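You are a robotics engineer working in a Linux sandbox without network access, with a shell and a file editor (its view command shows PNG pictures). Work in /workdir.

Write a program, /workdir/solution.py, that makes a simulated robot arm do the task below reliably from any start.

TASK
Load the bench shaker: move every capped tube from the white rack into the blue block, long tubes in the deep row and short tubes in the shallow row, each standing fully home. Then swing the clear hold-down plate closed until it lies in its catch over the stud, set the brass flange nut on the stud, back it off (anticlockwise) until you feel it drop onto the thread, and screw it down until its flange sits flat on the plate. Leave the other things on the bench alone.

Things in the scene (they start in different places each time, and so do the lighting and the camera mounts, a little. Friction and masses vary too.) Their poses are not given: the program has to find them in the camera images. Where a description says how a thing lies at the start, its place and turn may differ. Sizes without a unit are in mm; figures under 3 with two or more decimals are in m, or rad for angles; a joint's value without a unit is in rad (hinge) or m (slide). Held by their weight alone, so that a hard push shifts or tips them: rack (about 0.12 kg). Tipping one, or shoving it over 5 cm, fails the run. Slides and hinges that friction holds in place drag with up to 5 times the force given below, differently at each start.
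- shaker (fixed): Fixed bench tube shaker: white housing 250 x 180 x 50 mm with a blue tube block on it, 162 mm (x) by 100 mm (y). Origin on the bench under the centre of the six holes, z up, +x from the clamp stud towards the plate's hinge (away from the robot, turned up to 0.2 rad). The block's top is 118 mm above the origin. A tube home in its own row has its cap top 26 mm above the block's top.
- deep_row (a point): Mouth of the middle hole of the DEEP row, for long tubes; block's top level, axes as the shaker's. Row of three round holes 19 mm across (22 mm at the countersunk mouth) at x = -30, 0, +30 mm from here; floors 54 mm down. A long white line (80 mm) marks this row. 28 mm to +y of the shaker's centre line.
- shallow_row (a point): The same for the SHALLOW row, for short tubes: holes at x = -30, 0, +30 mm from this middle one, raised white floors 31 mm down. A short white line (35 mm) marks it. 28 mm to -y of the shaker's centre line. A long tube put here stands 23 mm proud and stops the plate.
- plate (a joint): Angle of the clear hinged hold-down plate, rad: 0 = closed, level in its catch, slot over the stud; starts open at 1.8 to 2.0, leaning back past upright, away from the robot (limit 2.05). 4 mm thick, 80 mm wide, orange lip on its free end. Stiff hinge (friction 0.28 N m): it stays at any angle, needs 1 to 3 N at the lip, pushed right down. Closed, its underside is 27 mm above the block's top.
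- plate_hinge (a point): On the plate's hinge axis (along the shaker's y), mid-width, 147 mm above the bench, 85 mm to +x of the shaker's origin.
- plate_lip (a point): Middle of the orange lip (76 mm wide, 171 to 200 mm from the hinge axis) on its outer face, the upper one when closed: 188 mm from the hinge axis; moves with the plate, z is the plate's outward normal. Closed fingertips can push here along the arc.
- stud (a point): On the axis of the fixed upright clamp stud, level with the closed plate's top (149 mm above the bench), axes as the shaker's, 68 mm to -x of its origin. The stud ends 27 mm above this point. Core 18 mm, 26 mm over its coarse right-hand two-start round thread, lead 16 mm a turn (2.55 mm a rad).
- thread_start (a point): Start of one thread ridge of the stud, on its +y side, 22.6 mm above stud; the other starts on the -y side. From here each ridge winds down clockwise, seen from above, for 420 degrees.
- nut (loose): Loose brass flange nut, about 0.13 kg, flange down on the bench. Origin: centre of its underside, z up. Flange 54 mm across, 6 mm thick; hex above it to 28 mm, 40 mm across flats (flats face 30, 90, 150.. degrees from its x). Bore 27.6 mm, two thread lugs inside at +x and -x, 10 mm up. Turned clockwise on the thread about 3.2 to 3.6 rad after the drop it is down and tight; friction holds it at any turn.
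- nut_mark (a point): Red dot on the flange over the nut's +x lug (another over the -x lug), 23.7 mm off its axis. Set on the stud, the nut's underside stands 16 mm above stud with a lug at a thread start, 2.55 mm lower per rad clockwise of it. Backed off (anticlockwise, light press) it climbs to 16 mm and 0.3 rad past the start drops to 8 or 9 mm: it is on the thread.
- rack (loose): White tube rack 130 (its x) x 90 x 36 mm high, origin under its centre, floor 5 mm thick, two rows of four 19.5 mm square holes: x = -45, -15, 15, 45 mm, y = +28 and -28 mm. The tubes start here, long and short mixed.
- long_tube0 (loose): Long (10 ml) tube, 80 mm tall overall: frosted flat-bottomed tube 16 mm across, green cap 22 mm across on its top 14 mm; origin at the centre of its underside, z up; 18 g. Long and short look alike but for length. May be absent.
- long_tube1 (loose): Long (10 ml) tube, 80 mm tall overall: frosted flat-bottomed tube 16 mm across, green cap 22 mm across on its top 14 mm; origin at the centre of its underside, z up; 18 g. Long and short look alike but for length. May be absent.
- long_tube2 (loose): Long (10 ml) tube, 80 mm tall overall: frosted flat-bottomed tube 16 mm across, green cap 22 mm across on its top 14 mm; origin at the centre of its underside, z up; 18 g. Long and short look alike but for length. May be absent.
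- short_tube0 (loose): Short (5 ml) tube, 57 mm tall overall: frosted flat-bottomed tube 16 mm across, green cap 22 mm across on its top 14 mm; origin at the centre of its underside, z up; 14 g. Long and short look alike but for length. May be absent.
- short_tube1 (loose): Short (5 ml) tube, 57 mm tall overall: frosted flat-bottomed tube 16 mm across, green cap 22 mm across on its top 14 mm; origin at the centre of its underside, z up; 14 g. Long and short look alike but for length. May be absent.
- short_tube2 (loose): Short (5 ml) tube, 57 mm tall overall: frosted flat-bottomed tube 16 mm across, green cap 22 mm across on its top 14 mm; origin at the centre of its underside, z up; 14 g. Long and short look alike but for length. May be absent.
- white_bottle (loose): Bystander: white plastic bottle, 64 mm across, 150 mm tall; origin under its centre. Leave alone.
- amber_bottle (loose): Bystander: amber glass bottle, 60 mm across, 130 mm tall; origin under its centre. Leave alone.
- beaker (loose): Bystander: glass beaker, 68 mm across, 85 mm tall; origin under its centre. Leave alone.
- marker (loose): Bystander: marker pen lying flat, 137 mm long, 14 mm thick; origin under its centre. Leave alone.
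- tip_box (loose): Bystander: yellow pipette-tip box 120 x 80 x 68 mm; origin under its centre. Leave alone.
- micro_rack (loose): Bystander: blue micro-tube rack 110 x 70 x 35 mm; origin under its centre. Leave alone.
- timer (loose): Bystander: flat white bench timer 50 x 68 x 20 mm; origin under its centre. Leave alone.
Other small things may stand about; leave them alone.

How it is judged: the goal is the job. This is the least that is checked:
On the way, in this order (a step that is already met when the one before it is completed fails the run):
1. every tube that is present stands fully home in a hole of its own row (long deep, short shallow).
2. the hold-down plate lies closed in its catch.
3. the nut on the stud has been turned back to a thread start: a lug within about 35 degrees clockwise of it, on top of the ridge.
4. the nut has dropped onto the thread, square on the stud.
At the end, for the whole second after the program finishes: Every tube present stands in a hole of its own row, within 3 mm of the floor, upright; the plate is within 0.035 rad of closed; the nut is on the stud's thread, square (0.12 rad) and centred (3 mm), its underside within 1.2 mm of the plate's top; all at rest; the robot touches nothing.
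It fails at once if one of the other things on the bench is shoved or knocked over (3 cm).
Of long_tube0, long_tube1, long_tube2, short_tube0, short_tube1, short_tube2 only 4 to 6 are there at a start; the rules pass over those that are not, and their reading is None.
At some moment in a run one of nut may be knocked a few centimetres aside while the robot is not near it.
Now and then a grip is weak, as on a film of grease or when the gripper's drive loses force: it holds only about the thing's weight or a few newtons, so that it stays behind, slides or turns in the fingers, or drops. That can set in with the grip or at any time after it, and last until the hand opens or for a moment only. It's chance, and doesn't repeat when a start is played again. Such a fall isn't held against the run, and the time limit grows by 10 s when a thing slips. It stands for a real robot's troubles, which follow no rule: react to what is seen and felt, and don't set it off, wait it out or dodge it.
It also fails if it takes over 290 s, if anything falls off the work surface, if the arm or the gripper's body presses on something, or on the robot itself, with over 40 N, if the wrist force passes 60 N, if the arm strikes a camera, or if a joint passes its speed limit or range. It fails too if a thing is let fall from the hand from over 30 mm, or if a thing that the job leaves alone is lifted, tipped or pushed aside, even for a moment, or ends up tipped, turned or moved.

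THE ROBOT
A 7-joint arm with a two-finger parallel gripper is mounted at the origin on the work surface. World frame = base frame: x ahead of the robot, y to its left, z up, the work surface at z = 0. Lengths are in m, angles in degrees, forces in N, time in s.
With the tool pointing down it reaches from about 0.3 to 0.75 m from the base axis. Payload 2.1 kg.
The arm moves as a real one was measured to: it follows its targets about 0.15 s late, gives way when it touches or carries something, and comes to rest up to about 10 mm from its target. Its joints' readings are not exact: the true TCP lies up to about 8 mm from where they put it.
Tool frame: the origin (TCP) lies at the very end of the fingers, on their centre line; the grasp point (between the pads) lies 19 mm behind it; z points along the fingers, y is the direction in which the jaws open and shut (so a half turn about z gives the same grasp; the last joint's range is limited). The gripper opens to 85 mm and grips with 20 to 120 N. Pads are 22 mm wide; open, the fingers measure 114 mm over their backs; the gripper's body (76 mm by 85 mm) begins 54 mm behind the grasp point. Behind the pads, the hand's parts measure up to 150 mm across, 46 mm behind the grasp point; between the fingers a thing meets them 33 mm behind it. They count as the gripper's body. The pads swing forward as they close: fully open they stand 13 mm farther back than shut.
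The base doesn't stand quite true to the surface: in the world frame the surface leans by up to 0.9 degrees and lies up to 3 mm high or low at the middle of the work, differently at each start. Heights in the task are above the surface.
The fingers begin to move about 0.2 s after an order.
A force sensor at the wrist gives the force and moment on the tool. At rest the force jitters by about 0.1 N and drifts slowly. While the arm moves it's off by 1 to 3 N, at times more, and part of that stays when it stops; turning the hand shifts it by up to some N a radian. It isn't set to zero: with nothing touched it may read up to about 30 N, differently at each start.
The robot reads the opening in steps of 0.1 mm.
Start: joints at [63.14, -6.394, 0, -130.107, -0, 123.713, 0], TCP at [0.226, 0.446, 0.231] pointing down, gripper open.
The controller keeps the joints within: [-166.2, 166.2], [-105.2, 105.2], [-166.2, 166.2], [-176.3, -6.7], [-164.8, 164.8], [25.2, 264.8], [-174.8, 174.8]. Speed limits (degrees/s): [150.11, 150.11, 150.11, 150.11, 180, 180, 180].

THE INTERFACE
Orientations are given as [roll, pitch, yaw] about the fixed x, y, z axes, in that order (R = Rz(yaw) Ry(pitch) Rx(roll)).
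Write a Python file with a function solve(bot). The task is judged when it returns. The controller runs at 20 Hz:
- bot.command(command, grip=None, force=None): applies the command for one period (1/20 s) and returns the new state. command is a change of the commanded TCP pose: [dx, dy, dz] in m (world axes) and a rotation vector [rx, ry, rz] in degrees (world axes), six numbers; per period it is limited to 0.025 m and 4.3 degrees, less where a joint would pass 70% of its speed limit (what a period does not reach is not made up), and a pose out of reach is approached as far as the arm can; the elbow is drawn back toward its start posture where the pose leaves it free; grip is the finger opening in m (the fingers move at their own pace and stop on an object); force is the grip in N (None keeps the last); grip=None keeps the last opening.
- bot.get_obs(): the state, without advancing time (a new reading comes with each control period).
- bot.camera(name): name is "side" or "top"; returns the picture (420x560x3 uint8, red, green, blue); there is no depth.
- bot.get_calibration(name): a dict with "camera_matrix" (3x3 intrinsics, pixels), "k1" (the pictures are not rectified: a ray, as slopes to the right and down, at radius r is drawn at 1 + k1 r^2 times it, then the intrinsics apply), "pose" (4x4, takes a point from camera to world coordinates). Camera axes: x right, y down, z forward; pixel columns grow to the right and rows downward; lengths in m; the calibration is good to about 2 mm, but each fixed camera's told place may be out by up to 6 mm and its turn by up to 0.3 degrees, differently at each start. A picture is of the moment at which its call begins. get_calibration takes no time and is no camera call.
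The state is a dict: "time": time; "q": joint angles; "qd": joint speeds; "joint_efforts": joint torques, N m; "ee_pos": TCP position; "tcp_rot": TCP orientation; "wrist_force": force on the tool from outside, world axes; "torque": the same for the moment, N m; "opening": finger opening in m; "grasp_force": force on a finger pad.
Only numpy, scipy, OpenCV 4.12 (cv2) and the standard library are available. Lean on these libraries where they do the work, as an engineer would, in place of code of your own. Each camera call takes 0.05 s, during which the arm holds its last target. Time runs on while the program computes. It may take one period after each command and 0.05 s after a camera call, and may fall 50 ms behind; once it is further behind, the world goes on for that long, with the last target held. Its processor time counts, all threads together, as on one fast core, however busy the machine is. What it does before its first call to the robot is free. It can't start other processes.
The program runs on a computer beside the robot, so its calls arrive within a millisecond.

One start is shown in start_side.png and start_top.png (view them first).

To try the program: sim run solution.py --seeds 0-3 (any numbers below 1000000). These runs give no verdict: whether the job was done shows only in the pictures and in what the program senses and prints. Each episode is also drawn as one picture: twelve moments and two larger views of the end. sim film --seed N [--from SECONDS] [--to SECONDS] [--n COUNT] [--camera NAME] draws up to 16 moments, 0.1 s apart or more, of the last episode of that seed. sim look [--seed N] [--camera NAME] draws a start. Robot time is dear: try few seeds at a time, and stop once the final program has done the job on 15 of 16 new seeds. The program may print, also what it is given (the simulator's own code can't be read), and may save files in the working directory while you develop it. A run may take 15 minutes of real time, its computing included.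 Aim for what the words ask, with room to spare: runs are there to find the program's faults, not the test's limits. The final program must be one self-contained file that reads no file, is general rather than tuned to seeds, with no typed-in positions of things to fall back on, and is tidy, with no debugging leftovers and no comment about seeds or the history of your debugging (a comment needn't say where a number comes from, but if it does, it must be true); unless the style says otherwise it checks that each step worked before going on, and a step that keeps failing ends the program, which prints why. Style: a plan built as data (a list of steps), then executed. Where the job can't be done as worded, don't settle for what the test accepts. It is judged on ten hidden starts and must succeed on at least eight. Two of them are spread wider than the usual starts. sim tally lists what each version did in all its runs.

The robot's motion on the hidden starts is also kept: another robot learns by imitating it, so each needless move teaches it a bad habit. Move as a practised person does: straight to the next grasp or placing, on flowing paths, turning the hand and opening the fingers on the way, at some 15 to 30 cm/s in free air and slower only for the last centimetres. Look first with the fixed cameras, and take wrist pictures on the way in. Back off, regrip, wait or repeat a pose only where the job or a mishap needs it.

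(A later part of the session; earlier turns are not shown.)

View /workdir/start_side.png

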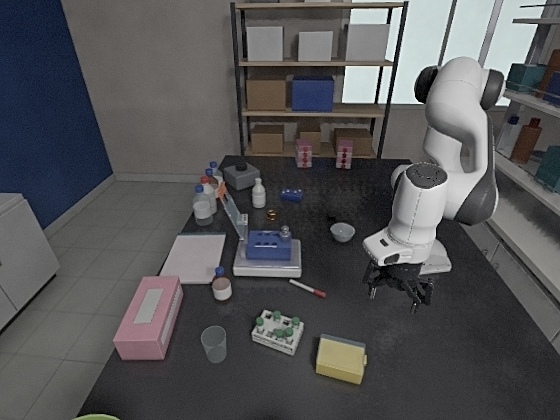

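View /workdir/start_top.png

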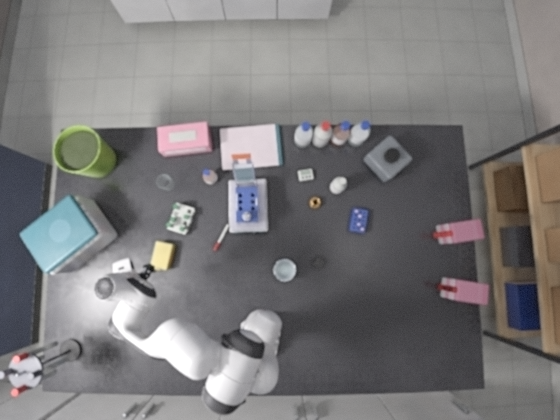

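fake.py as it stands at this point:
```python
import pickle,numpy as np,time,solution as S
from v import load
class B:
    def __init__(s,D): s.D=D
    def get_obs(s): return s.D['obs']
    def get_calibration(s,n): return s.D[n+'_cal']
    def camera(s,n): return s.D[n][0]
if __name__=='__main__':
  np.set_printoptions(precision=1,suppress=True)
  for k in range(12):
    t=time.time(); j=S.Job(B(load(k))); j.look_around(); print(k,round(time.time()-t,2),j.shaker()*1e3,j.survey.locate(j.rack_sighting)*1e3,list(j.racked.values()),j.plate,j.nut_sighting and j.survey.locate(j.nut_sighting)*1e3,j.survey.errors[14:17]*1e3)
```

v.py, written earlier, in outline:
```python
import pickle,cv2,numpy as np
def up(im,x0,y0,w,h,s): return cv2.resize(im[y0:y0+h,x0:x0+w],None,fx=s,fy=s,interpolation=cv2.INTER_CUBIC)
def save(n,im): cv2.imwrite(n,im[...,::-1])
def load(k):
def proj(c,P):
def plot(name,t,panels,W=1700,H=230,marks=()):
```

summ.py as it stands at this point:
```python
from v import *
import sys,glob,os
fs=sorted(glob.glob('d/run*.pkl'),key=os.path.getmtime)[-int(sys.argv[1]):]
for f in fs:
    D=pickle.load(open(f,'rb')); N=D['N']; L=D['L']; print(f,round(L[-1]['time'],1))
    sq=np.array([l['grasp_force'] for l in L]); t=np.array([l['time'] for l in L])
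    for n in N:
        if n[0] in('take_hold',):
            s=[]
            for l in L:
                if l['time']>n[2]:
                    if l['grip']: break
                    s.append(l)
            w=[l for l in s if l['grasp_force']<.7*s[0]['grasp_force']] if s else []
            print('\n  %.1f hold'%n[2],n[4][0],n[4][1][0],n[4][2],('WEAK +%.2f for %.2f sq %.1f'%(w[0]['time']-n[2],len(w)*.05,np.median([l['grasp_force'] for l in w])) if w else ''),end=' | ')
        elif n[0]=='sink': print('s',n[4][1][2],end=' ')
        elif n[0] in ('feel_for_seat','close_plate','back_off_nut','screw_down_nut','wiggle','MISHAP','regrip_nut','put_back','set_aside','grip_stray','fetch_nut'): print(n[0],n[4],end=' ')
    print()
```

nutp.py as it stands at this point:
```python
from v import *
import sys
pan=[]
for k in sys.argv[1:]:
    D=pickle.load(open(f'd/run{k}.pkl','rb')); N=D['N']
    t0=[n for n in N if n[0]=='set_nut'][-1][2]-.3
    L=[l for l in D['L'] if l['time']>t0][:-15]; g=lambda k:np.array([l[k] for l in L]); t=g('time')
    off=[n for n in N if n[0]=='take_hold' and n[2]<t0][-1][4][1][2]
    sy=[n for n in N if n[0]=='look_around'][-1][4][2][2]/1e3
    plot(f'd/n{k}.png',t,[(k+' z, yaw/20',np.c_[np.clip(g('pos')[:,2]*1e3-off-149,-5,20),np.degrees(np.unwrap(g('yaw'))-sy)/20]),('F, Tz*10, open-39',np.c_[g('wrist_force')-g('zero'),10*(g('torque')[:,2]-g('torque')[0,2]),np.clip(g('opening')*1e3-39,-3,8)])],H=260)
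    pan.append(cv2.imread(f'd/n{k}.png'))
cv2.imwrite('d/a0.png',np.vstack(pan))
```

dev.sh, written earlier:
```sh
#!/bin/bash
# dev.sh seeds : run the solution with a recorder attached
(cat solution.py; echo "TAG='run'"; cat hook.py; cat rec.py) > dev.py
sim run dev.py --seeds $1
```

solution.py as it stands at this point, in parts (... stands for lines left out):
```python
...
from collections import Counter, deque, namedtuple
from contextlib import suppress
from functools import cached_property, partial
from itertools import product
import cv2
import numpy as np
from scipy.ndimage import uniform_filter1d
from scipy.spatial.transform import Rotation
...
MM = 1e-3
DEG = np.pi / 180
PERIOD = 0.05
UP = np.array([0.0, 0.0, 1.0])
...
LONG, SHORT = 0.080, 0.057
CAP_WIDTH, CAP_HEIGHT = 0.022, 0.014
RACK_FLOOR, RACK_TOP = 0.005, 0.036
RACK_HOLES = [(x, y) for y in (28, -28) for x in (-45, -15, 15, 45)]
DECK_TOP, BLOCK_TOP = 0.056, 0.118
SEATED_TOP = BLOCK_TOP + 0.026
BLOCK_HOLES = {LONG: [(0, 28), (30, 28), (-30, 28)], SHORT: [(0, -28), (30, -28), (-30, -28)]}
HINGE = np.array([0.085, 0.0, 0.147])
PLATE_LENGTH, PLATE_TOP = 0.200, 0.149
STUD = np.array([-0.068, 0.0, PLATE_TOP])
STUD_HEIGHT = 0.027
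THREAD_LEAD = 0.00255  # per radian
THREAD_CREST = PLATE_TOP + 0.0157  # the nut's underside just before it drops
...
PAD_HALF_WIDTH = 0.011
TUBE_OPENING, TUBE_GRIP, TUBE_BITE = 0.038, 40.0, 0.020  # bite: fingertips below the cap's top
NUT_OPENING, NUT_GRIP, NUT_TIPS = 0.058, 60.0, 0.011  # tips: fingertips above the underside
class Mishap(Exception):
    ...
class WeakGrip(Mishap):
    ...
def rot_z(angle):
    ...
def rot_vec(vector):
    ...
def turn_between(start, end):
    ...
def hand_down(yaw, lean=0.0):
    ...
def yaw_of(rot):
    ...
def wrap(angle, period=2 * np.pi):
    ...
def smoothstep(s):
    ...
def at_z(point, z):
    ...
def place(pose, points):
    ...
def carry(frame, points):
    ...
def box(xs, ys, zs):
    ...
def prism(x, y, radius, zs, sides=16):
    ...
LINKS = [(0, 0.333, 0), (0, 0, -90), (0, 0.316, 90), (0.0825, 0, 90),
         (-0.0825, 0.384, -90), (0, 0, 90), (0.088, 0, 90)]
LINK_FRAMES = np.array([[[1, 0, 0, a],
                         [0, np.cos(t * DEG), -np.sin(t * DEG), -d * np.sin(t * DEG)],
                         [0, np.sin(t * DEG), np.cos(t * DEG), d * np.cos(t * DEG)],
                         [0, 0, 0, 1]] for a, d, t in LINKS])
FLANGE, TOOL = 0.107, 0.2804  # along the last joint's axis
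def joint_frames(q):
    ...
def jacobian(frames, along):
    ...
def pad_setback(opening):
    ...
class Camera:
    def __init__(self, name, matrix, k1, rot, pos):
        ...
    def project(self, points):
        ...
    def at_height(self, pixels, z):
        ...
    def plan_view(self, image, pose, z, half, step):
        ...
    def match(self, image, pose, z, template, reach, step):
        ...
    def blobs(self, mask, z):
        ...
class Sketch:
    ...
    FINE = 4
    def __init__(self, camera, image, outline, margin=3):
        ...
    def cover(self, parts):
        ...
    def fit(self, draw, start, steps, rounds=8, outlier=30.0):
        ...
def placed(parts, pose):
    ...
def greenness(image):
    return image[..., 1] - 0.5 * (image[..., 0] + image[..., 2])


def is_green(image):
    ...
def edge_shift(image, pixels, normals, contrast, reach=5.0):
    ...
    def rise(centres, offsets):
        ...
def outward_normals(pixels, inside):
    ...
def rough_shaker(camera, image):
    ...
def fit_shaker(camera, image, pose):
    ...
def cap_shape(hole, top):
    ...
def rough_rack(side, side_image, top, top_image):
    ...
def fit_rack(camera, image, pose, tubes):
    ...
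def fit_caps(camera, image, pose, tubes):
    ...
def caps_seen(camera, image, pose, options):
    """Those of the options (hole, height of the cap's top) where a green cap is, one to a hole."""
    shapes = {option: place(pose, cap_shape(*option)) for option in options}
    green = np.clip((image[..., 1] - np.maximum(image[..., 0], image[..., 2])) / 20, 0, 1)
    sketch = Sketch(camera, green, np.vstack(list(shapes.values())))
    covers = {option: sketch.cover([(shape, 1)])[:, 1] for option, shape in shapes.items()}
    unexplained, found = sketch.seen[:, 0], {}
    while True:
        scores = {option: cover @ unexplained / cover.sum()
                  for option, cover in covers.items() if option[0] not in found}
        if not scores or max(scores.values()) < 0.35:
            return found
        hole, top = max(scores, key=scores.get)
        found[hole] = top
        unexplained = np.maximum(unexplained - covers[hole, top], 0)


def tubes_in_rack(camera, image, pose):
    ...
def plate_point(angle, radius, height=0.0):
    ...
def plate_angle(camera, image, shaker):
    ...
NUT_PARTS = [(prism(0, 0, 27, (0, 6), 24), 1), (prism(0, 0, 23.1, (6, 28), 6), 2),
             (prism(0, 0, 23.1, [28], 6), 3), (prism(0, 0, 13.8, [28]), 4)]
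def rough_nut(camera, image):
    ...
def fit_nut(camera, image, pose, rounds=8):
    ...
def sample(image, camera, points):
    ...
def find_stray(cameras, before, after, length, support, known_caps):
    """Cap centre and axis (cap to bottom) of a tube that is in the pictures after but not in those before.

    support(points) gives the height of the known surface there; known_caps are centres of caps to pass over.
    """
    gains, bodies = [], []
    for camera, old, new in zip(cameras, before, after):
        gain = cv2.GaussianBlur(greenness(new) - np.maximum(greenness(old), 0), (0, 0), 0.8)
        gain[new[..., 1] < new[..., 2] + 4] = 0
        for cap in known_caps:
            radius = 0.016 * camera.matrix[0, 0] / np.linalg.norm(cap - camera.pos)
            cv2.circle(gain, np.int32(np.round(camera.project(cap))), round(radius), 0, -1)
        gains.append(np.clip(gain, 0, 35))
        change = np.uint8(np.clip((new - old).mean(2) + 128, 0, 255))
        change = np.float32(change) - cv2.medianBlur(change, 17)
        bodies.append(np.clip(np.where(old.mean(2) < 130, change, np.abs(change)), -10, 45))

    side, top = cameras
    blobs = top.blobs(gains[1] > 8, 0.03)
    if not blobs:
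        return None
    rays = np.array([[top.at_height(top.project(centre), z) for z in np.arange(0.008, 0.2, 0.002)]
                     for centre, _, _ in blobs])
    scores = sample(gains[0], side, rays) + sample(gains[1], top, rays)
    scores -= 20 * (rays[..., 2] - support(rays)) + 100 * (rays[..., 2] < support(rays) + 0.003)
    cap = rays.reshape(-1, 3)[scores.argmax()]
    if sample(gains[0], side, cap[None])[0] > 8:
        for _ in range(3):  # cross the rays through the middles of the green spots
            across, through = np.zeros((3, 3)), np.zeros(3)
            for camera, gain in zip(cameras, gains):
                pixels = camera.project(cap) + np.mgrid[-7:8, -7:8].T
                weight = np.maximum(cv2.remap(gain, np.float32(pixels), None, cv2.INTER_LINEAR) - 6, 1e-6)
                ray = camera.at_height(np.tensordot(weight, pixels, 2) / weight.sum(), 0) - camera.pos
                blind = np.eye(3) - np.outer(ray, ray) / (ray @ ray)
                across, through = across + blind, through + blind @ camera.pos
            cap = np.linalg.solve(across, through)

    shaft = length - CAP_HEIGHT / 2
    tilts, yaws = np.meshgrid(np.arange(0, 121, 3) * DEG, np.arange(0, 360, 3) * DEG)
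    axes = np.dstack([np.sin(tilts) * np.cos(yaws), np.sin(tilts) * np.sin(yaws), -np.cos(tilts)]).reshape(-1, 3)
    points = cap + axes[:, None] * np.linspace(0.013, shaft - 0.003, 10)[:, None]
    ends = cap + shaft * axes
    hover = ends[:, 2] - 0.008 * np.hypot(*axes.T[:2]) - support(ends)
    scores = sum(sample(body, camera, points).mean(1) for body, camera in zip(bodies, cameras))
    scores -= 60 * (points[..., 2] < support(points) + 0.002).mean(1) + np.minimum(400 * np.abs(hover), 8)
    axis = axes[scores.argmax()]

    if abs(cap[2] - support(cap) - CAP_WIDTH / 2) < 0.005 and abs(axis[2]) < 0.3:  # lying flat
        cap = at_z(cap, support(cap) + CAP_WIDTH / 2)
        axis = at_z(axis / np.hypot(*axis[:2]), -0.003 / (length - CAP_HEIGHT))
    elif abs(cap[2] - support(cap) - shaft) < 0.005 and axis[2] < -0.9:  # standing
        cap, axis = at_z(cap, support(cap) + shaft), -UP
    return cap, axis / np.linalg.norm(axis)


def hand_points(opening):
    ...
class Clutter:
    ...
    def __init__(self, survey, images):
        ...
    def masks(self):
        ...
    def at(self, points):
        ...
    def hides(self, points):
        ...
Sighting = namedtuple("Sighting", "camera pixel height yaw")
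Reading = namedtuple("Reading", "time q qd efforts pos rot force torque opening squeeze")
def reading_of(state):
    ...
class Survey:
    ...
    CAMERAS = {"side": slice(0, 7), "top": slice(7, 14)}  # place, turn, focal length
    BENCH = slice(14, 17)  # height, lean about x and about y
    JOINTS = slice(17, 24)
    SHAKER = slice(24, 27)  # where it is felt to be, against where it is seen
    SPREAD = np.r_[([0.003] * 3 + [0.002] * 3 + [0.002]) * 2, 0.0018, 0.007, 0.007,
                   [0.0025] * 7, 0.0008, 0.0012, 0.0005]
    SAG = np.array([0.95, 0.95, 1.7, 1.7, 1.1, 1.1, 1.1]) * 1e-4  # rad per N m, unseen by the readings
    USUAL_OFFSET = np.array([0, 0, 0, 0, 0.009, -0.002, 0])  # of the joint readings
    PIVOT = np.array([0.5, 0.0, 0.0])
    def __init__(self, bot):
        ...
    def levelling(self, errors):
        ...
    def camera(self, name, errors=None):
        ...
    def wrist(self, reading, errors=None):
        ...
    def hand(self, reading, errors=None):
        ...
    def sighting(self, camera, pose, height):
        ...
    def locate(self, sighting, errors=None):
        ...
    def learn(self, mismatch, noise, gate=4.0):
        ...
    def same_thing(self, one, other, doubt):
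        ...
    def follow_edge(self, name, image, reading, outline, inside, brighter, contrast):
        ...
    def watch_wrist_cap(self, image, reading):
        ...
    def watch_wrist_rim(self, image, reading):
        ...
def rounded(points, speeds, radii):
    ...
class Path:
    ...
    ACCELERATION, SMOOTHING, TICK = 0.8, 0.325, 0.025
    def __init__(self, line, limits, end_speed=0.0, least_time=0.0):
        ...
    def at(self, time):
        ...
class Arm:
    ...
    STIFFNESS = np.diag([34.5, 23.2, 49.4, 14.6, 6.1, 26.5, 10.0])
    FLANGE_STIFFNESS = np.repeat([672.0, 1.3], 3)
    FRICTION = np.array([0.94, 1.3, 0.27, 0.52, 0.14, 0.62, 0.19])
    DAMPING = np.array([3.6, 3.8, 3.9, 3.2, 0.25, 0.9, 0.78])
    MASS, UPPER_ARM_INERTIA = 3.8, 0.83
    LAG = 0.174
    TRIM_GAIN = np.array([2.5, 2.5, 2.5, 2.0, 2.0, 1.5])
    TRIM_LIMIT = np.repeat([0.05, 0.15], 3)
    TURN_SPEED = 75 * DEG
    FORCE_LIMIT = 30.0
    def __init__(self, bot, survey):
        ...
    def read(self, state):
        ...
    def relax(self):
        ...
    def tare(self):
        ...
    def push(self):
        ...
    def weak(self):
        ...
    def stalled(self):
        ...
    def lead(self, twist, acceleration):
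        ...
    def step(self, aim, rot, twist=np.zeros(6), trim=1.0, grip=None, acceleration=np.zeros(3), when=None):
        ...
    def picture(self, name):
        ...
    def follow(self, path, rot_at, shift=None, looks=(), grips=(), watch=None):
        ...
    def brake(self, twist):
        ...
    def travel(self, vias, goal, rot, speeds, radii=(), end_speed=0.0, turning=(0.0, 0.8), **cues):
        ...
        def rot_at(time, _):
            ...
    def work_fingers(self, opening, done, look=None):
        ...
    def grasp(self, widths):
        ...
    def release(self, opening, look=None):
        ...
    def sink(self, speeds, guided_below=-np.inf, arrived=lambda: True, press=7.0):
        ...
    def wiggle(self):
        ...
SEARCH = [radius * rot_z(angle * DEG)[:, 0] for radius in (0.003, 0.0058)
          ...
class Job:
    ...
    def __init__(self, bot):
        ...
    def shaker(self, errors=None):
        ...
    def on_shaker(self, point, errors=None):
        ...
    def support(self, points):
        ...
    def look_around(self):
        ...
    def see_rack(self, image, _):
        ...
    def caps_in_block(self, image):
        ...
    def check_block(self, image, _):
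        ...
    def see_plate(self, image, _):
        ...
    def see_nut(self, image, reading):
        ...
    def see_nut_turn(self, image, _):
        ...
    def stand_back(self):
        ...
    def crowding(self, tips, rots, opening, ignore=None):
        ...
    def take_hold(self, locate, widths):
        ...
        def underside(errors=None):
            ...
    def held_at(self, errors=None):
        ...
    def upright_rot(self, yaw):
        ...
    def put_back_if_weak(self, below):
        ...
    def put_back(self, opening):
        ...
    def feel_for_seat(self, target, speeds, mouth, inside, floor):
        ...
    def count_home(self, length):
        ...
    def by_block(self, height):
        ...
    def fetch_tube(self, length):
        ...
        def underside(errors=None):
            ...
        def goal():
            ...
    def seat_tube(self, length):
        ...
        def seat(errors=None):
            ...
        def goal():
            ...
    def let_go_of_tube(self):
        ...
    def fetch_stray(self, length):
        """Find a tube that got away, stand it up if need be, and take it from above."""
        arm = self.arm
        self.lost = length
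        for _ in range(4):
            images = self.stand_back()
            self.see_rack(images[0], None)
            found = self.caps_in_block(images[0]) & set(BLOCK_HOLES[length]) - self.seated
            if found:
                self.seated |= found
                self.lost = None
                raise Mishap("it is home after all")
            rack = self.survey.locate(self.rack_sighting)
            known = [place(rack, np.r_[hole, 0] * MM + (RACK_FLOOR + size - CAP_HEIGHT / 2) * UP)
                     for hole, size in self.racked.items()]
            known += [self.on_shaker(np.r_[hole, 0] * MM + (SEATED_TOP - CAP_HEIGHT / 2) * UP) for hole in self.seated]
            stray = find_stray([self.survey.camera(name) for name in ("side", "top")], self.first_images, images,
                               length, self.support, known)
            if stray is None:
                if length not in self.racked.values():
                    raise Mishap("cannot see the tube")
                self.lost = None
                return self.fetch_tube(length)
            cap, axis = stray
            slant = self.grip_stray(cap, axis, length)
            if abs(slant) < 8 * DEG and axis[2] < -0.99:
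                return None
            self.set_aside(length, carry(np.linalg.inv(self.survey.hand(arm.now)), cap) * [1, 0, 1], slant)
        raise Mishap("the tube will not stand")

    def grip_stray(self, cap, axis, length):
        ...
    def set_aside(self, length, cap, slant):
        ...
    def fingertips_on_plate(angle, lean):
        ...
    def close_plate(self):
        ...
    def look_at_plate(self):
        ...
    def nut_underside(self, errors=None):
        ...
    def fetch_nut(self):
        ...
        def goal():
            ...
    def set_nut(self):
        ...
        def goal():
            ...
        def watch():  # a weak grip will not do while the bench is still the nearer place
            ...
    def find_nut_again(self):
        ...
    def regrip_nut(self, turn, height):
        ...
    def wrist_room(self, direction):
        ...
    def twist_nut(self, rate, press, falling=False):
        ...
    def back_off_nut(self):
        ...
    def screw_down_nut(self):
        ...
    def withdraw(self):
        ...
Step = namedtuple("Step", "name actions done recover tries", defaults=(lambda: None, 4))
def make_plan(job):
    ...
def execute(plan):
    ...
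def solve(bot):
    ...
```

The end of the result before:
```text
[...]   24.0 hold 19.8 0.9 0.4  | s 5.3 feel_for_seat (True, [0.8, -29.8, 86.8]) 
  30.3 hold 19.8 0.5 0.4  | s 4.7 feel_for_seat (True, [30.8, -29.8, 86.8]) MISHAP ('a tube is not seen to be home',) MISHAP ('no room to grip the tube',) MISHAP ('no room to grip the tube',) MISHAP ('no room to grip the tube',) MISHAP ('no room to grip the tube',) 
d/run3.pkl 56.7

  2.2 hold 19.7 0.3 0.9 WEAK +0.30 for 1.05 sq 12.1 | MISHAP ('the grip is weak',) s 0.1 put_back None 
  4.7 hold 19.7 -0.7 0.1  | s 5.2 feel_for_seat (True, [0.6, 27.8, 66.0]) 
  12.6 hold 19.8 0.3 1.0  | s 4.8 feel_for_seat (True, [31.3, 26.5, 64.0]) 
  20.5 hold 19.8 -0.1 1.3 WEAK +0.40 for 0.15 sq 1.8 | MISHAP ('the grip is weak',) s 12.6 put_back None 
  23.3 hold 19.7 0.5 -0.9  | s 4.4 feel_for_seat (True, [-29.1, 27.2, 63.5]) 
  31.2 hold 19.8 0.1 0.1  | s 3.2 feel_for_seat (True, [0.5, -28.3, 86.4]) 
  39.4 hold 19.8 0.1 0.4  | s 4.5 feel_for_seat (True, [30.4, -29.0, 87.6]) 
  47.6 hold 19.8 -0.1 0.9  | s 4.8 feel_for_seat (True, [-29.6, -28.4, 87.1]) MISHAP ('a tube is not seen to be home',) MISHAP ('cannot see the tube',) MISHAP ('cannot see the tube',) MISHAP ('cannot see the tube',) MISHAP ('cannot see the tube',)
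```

```bash
cd /workdir; cat > t14.py <<'E'
from fake import *
from v import *
from solution import *
o=[]
def job_of(D):
    d={'obs':D['P'][0][1]}
    for n,ob,im in D['P'][:2]: d[n]=[im]; d[n+'_cal']=D['cal'][n]
    j=Job(B(d)); j.look_around(); return j
if __name__=='__main__':
  for k in (1,2,3,4):
    D=pickle.load(open(f'd/run{k}.pkl','rb')); j=job_of(D); t=[n[2] for n in D['N'] if n[0]=='MISHAP' and 'home' in n[4][0]][0]
    side=[p for p in D['P'] if p[0]=='side' and p[1]['time']>t-.4]; row=[]
    for p in (side[0],side[-1]):
        im=np.float32(p[2]); c=j.survey.camera('side'); u=c.project(j.on_shaker([0,0,.13])).astype(int)
        a=up(p[2],u[0]-30,u[1]-20,60,40,8)
        for h in BLOCK_HOLES[LONG]+BLOCK_HOLES[SHORT]:
            w=c.project(j.on_shaker(np.r_[h,137]*MM))-u+[30.5,20.5]; cv2.circle(a,(w*8).astype(int),2,(255,0,0),-1)
        row+=[a,np.dstack([up(np.clip(greenness(im)*5+60,0,255).astype('u1'),u[0]-30,u[1]-20,60,40,8)]*3)]
        print(k,j.caps_in_block(im),[im[tuple(c.project(j.on_shaker(np.r_[h,137]*MM)).round().astype(int)[::-1])] for h in [(0,28),(0,-28)]])
    o.append(np.hstack(row))
  save('d/a0.png',np.vstack(o))
E
python3 t14.py
```

View /workdir/d/a0.png

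```text
1 {(30, -28)} [array([ 94., 122., 114.], dtype=float32), array([ 88., 113., 102.], dtype=float32)]
1 {(30, -28), (0, -28)} [array([101., 130., 123.], dtype=float32), array([ 91., 117., 106.], dtype=float32)]
2 {(0, 28)} [array([110., 145., 128.], dtype=float32), array([ 93., 125., 107.], dtype=float32)]
2 {(0, 28)} [array([108., 143., 127.], dtype=float32), array([106., 140., 121.], dtype=float32)]
3 {(0, -28)} [array([109., 147., 132.], dtype=float32), array([123., 158., 141.], dtype=float32)]
3 {(0, -28)} [array([111., 149., 135.], dtype=float32), array([126., 162., 145.], dtype=float32)]
4 {(0, -28)} [array([106., 137., 128.], dtype=float32), array([101., 129., 116.], dtype=float32)]
4 {(0, -28)} [array([111., 143., 133.], dtype=float32), array([110., 139., 126.], dtype=float32)]
```

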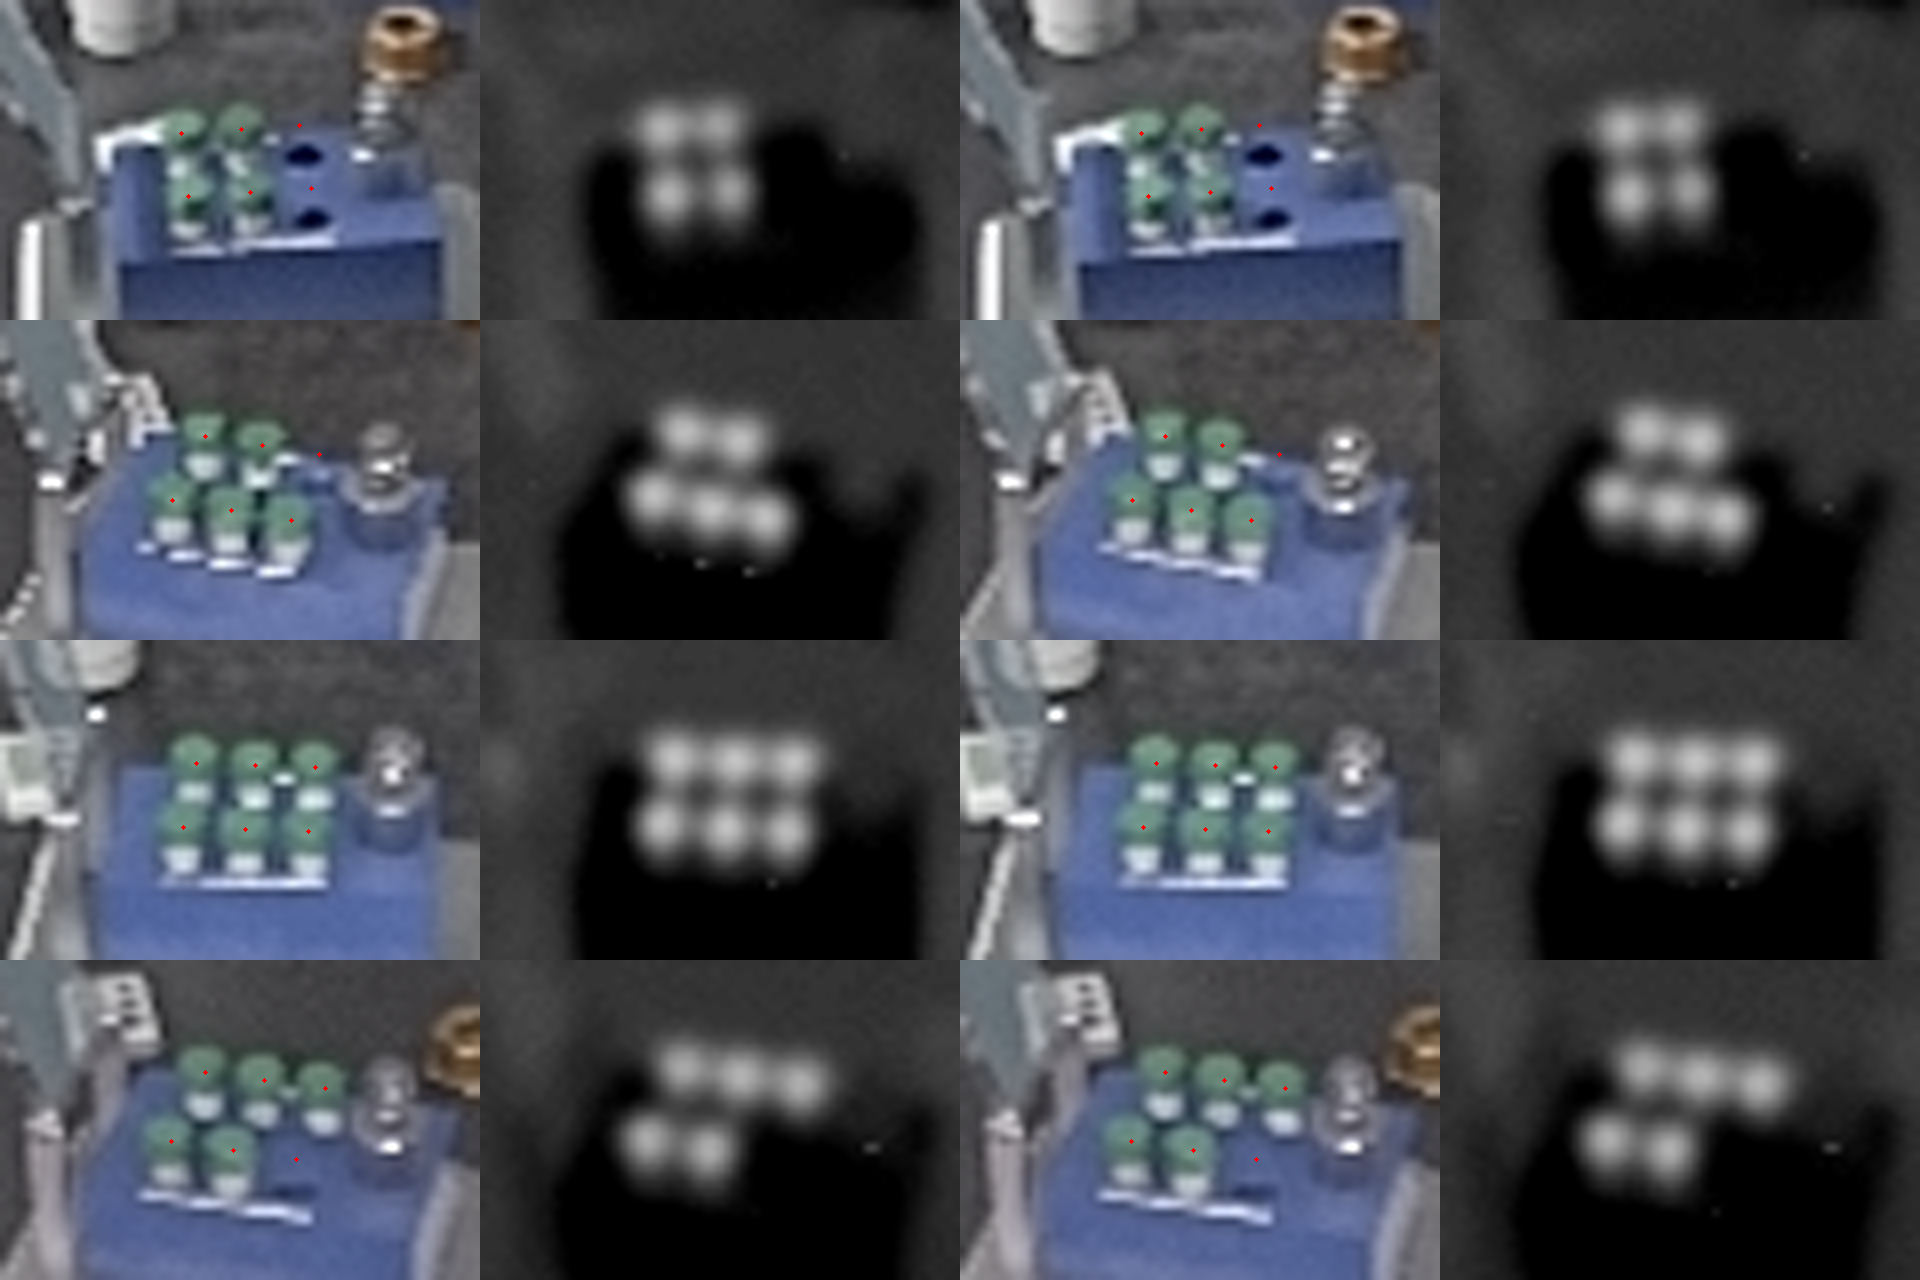

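```bash
cd /workdir; python3 - <<'E'
s=open('solution.py').read()
def rep(a,b):
    global s
    assert a in s,a
    s=s.replace(a,b)
rep('''    return image[..., 1] - 0.5 * (image[..., 0] + image[..., 2])''','''    """About 30 on a cap, and zero on grey and on the block's blue."""
    return image[..., 1] - 0.8 * image[..., 0] - 0.2 * image[..., 2]''')
rep('''    green = np.clip((image[..., 1] - np.maximum(image[..., 0], image[..., 2])) / 20, 0, 1)
    sketch = Sketch(camera, green, np.vstack(list(shapes.values())))
''','''    sketch = Sketch(camera, image, np.vstack(list(shapes.values())))
    green = greenness(sketch.seen)
    tint = max(0, np.percentile(green, 30))
''')
rep("unexplained, found = sketch.seen[:, 0], {}","unexplained, found = np.clip((green - tint) / 24, 0, 1), {}")
rep("< 0.35:","< 0.45:")
rep("gain[new[..., 1] < new[..., 2] + 4] = 0","gain[(new[..., 1] < new[..., 0] + 6) | (new[..., 1] < new[..., 2] - 12)] = 0")
rep("found = self.caps_in_block","found = self.caps_in_block")
open('solution.py','w').write(s)
open('dbg.py','w').write(s.replace("        if not scores or max(scores.values()) < 0.45:","        print(round(max(scores.values(),default=0),2),end=' ')\n        if not scores or max(scores.values()) < 0.45:"))
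E
cat > t15.py <<'E'
import sys,dbg; sys.modules['solution']=dbg
from t14 import *
for k in range(12):
    j=Job(B(load(k))); j.look_around(); print(k,list(j.racked.values()),(j.survey.locate(j.rack_sighting)*1e3).round(1))
for k in (1,2,3,4):
    D=pickle.load(open(f'd/run{k}.pkl','rb')); j=job_of(D); t=[n[2] for n in D['N'] if n[0]=='MISHAP' and 'home' in n[4][0]][0]; print()
    side=[p for p in D['P'] if p[0]=='side' and p[1]['time']>t-.4]
    for p in (side[0],side[-1]): print(j.caps_in_block(np.float32(p[2])))
    j.see_rack(np.float32(side[-1][2]),None); print(j.racked)
E
python3 t15.py
```

```text
0.87 0.86 0.85 0.84 0.8 0.02 0 [0.057, 0.057, 0.08, 0.08, 0.057] [576.8 314.5   3.6]
0.84 0.82 0.81 0.62 0.1 1 [0.08, 0.08, 0.057, 0.057] [463.9 404.8  24.4]
0.83 0.82 0.82 0.82 0.78 0.08 2 [0.08, 0.057, 0.057, 0.08, 0.08] [ 576.1  173.5 -524.5]
0.91 0.9 0.88 0.88 0.88 0.85 0.03 3 [0.08, 0.08, 0.057, 0.08, 0.057, 0.057] [416.9 394.3  27.1]
0.85 0.83 0.8 0.8 0.79 0.0 4 [0.08, 0.08, 0.057, 0.057, 0.057] [515.8 296.8 154.6]
0.84 0.82 0.81 0.79 0.02 5 [0.08, 0.057, 0.08, 0.057] [531.3 228.9 -88.7]
0.86 0.85 0.83 0.82 0.81 0.68 0.01 6 [0.08, 0.08, 0.057, 0.08, 0.057, 0.057] [581.1 214.   68. ]
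0.89 0.88 0.85 0.85 0.79 0.01 7 [0.057, 0.057, 0.08, 0.08, 0.057] [484.8 259.2 -40.8]
0.8 0.75 0.74 0.72 0.72 0.03 8 [0.08, 0.08, 0.08, 0.057, 0.057] [ 554.1  278.7 -174.3]
0.82 0.78 0.78 0.77 0.75 0.74 0.02 9 [0.08, 0.057, 0.08, 0.08, 0.057, 0.057] [ 531.6  294.4 -200.9]
0.8 0.76 0.75 0.73 0.03 10 [0.057, 0.057, 0.08, 0.08] [ 424.8  242.9 -285.7]
0.8 0.77 0.77 0.77 0.77 0.04 11 [0.08, 0.08, 0.057, 0.08, 0.057] [471.1 224.7 598.6]
0.84 0.82 0.81 0.62 0.1 
0.8 0.77 0.73 0.65 0.08 {(0, -28), (30, -28), (30, 28), (0, 28)}
0.82 0.78 0.74 0.69 0.1 {(0, -28), (30, -28), (30, 28), (0, 28)}
0.14 {}
0.83 0.82 0.82 0.82 0.77 0.08 
0.89 0.85 0.84 0.84 0.81 0.1 {(30, -28), (0, 28), (-30, 28), (30, 28), (0, -28)}
0.9 0.86 0.84 0.84 0.84 0.13 {(30, -28), (0, 28), (30, 28), (-30, 28), (0, -28)}
0.0 {}
0.91 0.9 0.88 0.88 0.88 0.85 0.03 
0.84 0.83 0.82 0.81 0.81 0.78 0 {(30, -28), (-30, -28), (0, 28), (-30, 28), (30, 28), (0, -28)}
0.84 0.83 0.82 0.81 0.8 0.78 0 {(30, -28), (-30, -28), (0, 28), (-30, 28), (30, 28), (0, -28)}
0.08 {}
0.85 0.83 0.8 0.8 0.79 0.0 
0.77 0.77 0.75 0.72 0.71 0.13 {(30, -28), (-30, -28), (0, 28), (30, 28), (0, -28)}
0.78 0.78 0.76 0.73 0.73 0.13 {(30, -28), (-30, -28), (0, 28), (30, 28), (0, -28)}
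0.0 {}
```

```bash
cd /workdir; python3 - <<'E'
s=open('solution.py').read()
def rep(a,b):
    global s
    assert a in s,a
    s=s.replace(a,b)
rep("< 0.45:","< 0.38:")
rep("blobs = top.blobs(gains[1] > 8, 0.03)","blobs = [blob for blob in top.blobs(gains[1] > 8, 0.03) if blob[0][0] > 0.3]")
open('solution.py','w').write(s)
E
./dev.sh 5-10 | grep -v -E "drawn|printed|saved"; python3 summ.py 6; python3 nutp.py 5 6 7
```

View /workdir/d/a0.png

```text
seed 5: ran (58.83 s, 0.17 s of it while the program computed)
  peaks (forces smoothed over 0.04 s; joint_speed as a share of its limit): {'wrist_N': 16.29, 'joint_speed': 0.42}
      t=24.05 move short tube 2: the grip is weak
      t=26.15 move short tube 2: the grip is weak
    The shaker is loaded and clamped.
seed 6: ran (65.78 s, 0.17 s of it while the program computed)
  peaks (forces smoothed over 0.04 s; joint_speed as a share of its limit): {'wrist_N': 13.74, 'joint_speed': 0.55}
    The shaker is loaded and clamped.
seed 7: ran (56.87 s, 0.17 s of it while the program computed)
  peaks (forces smoothed over 0.04 s; joint_speed as a share of its limit): {'wrist_N': 14.98, 'joint_speed': 0.42}
    The shaker is loaded and clamped.
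seed 8: ran (59.72 s, 0.12 s of it while the program computed)
  peaks (forces smoothed over 0.04 s; joint_speed as a share of its limit): {'wrist_N': 14.55, 'joint_speed': 0.54}
    The shaker is loaded and clamped.
seed 9: ran (66.83 s, 0.12 s of it while the program computed)
  peaks (forces smoothed over 0.04 s; joint_speed as a share of its limit): {'wrist_N': 14.41, 'joint_speed': 0.45}
    The shaker is loaded and clamped.
seed 10: ran (54.41 s, 0.11 s of it while the program computed)
  peaks (forces smoothed over 0.04 s; joint_speed as a share of its limit): {'wrist_N': 13.85, 'joint_speed': 0.42}
    The shaker is loaded and clamped.
6 run
d/run7.pkl 55.5

  2.9 hold 19.8 -0.2 0.3  | s 3.7 feel_for_seat (True, [1.4, 26.3, 63.9]) 
  9.6 hold 19.8 0.9 1.4  | s 4.6 feel_for_seat (True, [31.6, 26.9, 64.6]) 
  16.7 hold 19.8 1.2 1.0  | s 5.9 feel_for_seat (True, [0.5, -28.5, 86.8]) 
  23.2 hold 19.8 0.7 0.7  | s 5.9 feel_for_seat (True, [30.5, -29.1, 86.6]) 
  29.9 hold 19.8 1.1 1.2  | s 4.2 feel_for_seat (True, [-30.0, -28.4, 86.6]) close_plate [-106.1, -0.8, 149.5] 
  43.8 hold 39.9 -0.5 -0.4  | fetch_nut -12 s 8.0 feel_for_seat (True, [-69.5, 0.8, 160.8]) back_off_nut ([-67.3, -0.3, 157.8], 115) screw_down_nut ([-67.3, 2.2, 149.3], -136) 
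d/run5.pkl 57.5

  2.9 hold 19.8 -0.1 0.0  | s 6.5 wiggle True s 6.7 feel_for_seat (True, [1.3, 24.9, 63.7]) 
  10.2 hold 19.8 0.3 1.1  | s 5.1 feel_for_seat (True, [29.8, 26.3, 63.7]) 
  17.0 hold 19.8 0.3 0.2  | s 4.6 feel_for_seat (True, [0.1, -29.4, 86.9]) 
  23.8 hold 19.8 0.1 -0.1 WEAK +0.20 for 0.55 sq 0.3 | MISHAP ('the grip is weak',) s -0.2 put_back None 
  25.7 hold 19.8 -3.2 1.2 WEAK +0.40 for 1.35 sq 4.5 | MISHAP ('the grip is weak',) s -0.3 put_back None 
  28.6 hold 19.8 -2.4 1.6  | s 6.0 wiggle True s 6.0 s 9.0 s 9.6 feel_for_seat (True, [28.7, -26.5, 87.0]) close_plate [-107.7, -3.5, 150.1] 
  45.8 hold 38.4 -0.1 -0.1  | fetch_nut -1 s 8.8 feel_for_seat (True, [-69.4, 1.2, 159.7]) back_off_nut ([-67.6, -1.0, 157.6], 103) screw_down_nut ([-67.0, 1.8, 149.3], -145) 
d/run6.pkl 64.4

  3.2 hold 19.8 -0.2 -0.2  | s 7.3 wiggle True s 3.6 feel_for_seat (True, [2.4, 25.5, 64.5]) 
  10.3 hold 19.8 -0.4 0.6  | s 7.5 feel_for_seat (True, [30.6, 27.3, 63.7]) 
  16.9 hold 19.8 -0.7 0.8  | s 4.1 feel_for_seat (True, [-28.6, 27.6, 64.5]) 
  23.4 hold 19.8 -0.3 0.6  | s 3.2 feel_for_seat (True, [1.0, -28.4, 86.1]) 
  30.0 hold 19.8 -0.3 0.9  | s 3.8 feel_for_seat (True, [30.9, -28.0, 86.5]) 
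  36.9 hold 19.8 0.6 1.1 WEAK +2.45 for 0.20 sq 3.4 | s 3.8 feel_for_seat (True, [-29.2, -27.7, 90.8]) close_plate [-107.6, -0.1, 151.2] 
  50.2 hold 42.0 0.2 -0.3  | 
  51.6 hold 38.6 -0.1 -1.5  | fetch_nut 73 s 6.5 feel_for_seat (True, [-68.9, 1.8, 156.7]) back_off_nut ([-65.9, 2.0, 157.5], 168) screw_down_nut ([-67.9, 3.6, 149.0], -80) 
d/run8.pkl 58.4

  2.9 hold 19.8 -0.1 0.2  | s 3.8 feel_for_seat (True, [1.1, 27.4, 64.9]) 
  9.8 hold 19.8 -0.0 1.1  | s 9.0 feel_for_seat (True, [30.6, 27.1, 64.1]) 
  16.7 hold 19.8 -0.1 0.7  | s 6.4 feel_for_seat (True, [-29.0, 25.7, 64.6]) 
  23.6 hold 19.8 -0.5 -0.1  | s 4.4 feel_for_seat (True, [0.8, -29.7, 87.4]) 
  30.9 hold 19.8 0.3 0.7  | s 4.2 feel_for_seat (True, [30.9, -29.1, 86.9]) close_plate [-108.8, 0.1, 149.3] 
  44.8 hold 42.7 0.5 -0.4  | 
  46.2 hold 39.5 0.1 -1.2  | fetch_nut 93 s 6.1 feel_for_seat (True, [-67.3, 1.2, 159.5]) back_off_nut ([-67.0, 1.1, 157.4], 103) screw_down_nut ([-67.3, 0.4, 149.0], -149) 
d/run10.pkl 53.1

  2.9 hold 19.8 -0.0 0.1  | s 7.6 wiggle True s 4.7 feel_for_seat (True, [1.9, 25.9, 63.6]) 
  10.8 hold 19.8 1.8 1.8  | s 5.1 feel_for_seat (True, [30.9, 26.0, 63.9]) 
  18.3 hold 19.8 2.4 1.0  | s 4.5 feel_for_seat (True, [0.6, -28.2, 86.7]) 
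  25.9 hold 19.8 1.9 1.2  | s 4.3 feel_for_seat (True, [30.6, -29.4, 87.1]) close_plate [-107.6, -1.1, 150.1] 
  40.1 hold 38.7 -0.0 0.1  | fetch_nut -50 s 4.8 feel_for_seat (True, [-69.4, 1.1, 156.4]) back_off_nut ([-64.9, -0.2, 157.6], 172) screw_down_nut ([-67.6, 2.7, 149.0], -82) 
d/run9.pkl 65.5

  2.8 hold 19.8 0.1 0.2  | s 3.9 feel_for_seat (True, [0.8, 27.0, 64.9]) 
  10.0 hold 19.8 0.8 1.3  | s 5.5 feel_for_seat (True, [30.4, 26.8, 64.1]) 
  17.3 hold 19.8 -0.5 0.5  | s 5.4 wiggle True s 4.4 feel_for_seat (True, [-30.1, 26.3, 65.3]) 
  24.8 hold 19.8 -0.4 0.5  | s 4.5 feel_for_seat (True, [0.2, -29.0, 87.2]) 
  32.0 hold 19.8 0.2 0.9  | s 4.0 feel_for_seat (True, [30.0, -28.4, 86.8]) 
  39.3 hold 19.8 0.4 1.0  | s 3.8 feel_for_seat (True, [-30.0, -29.3, 87.2]) close_plate [-109.1, 2.6, 150.2] 
  53.0 hold 40.2 0.4 -0.8  | fetch_nut 50 s 3.2 feel_for_seat (True, [-68.2, 0.6, 157.1]) back_off_nut ([-68.3, 0.5, 157.7], 160) screw_down_nut ([-69.0, 2.2, 148.8], -102)
```

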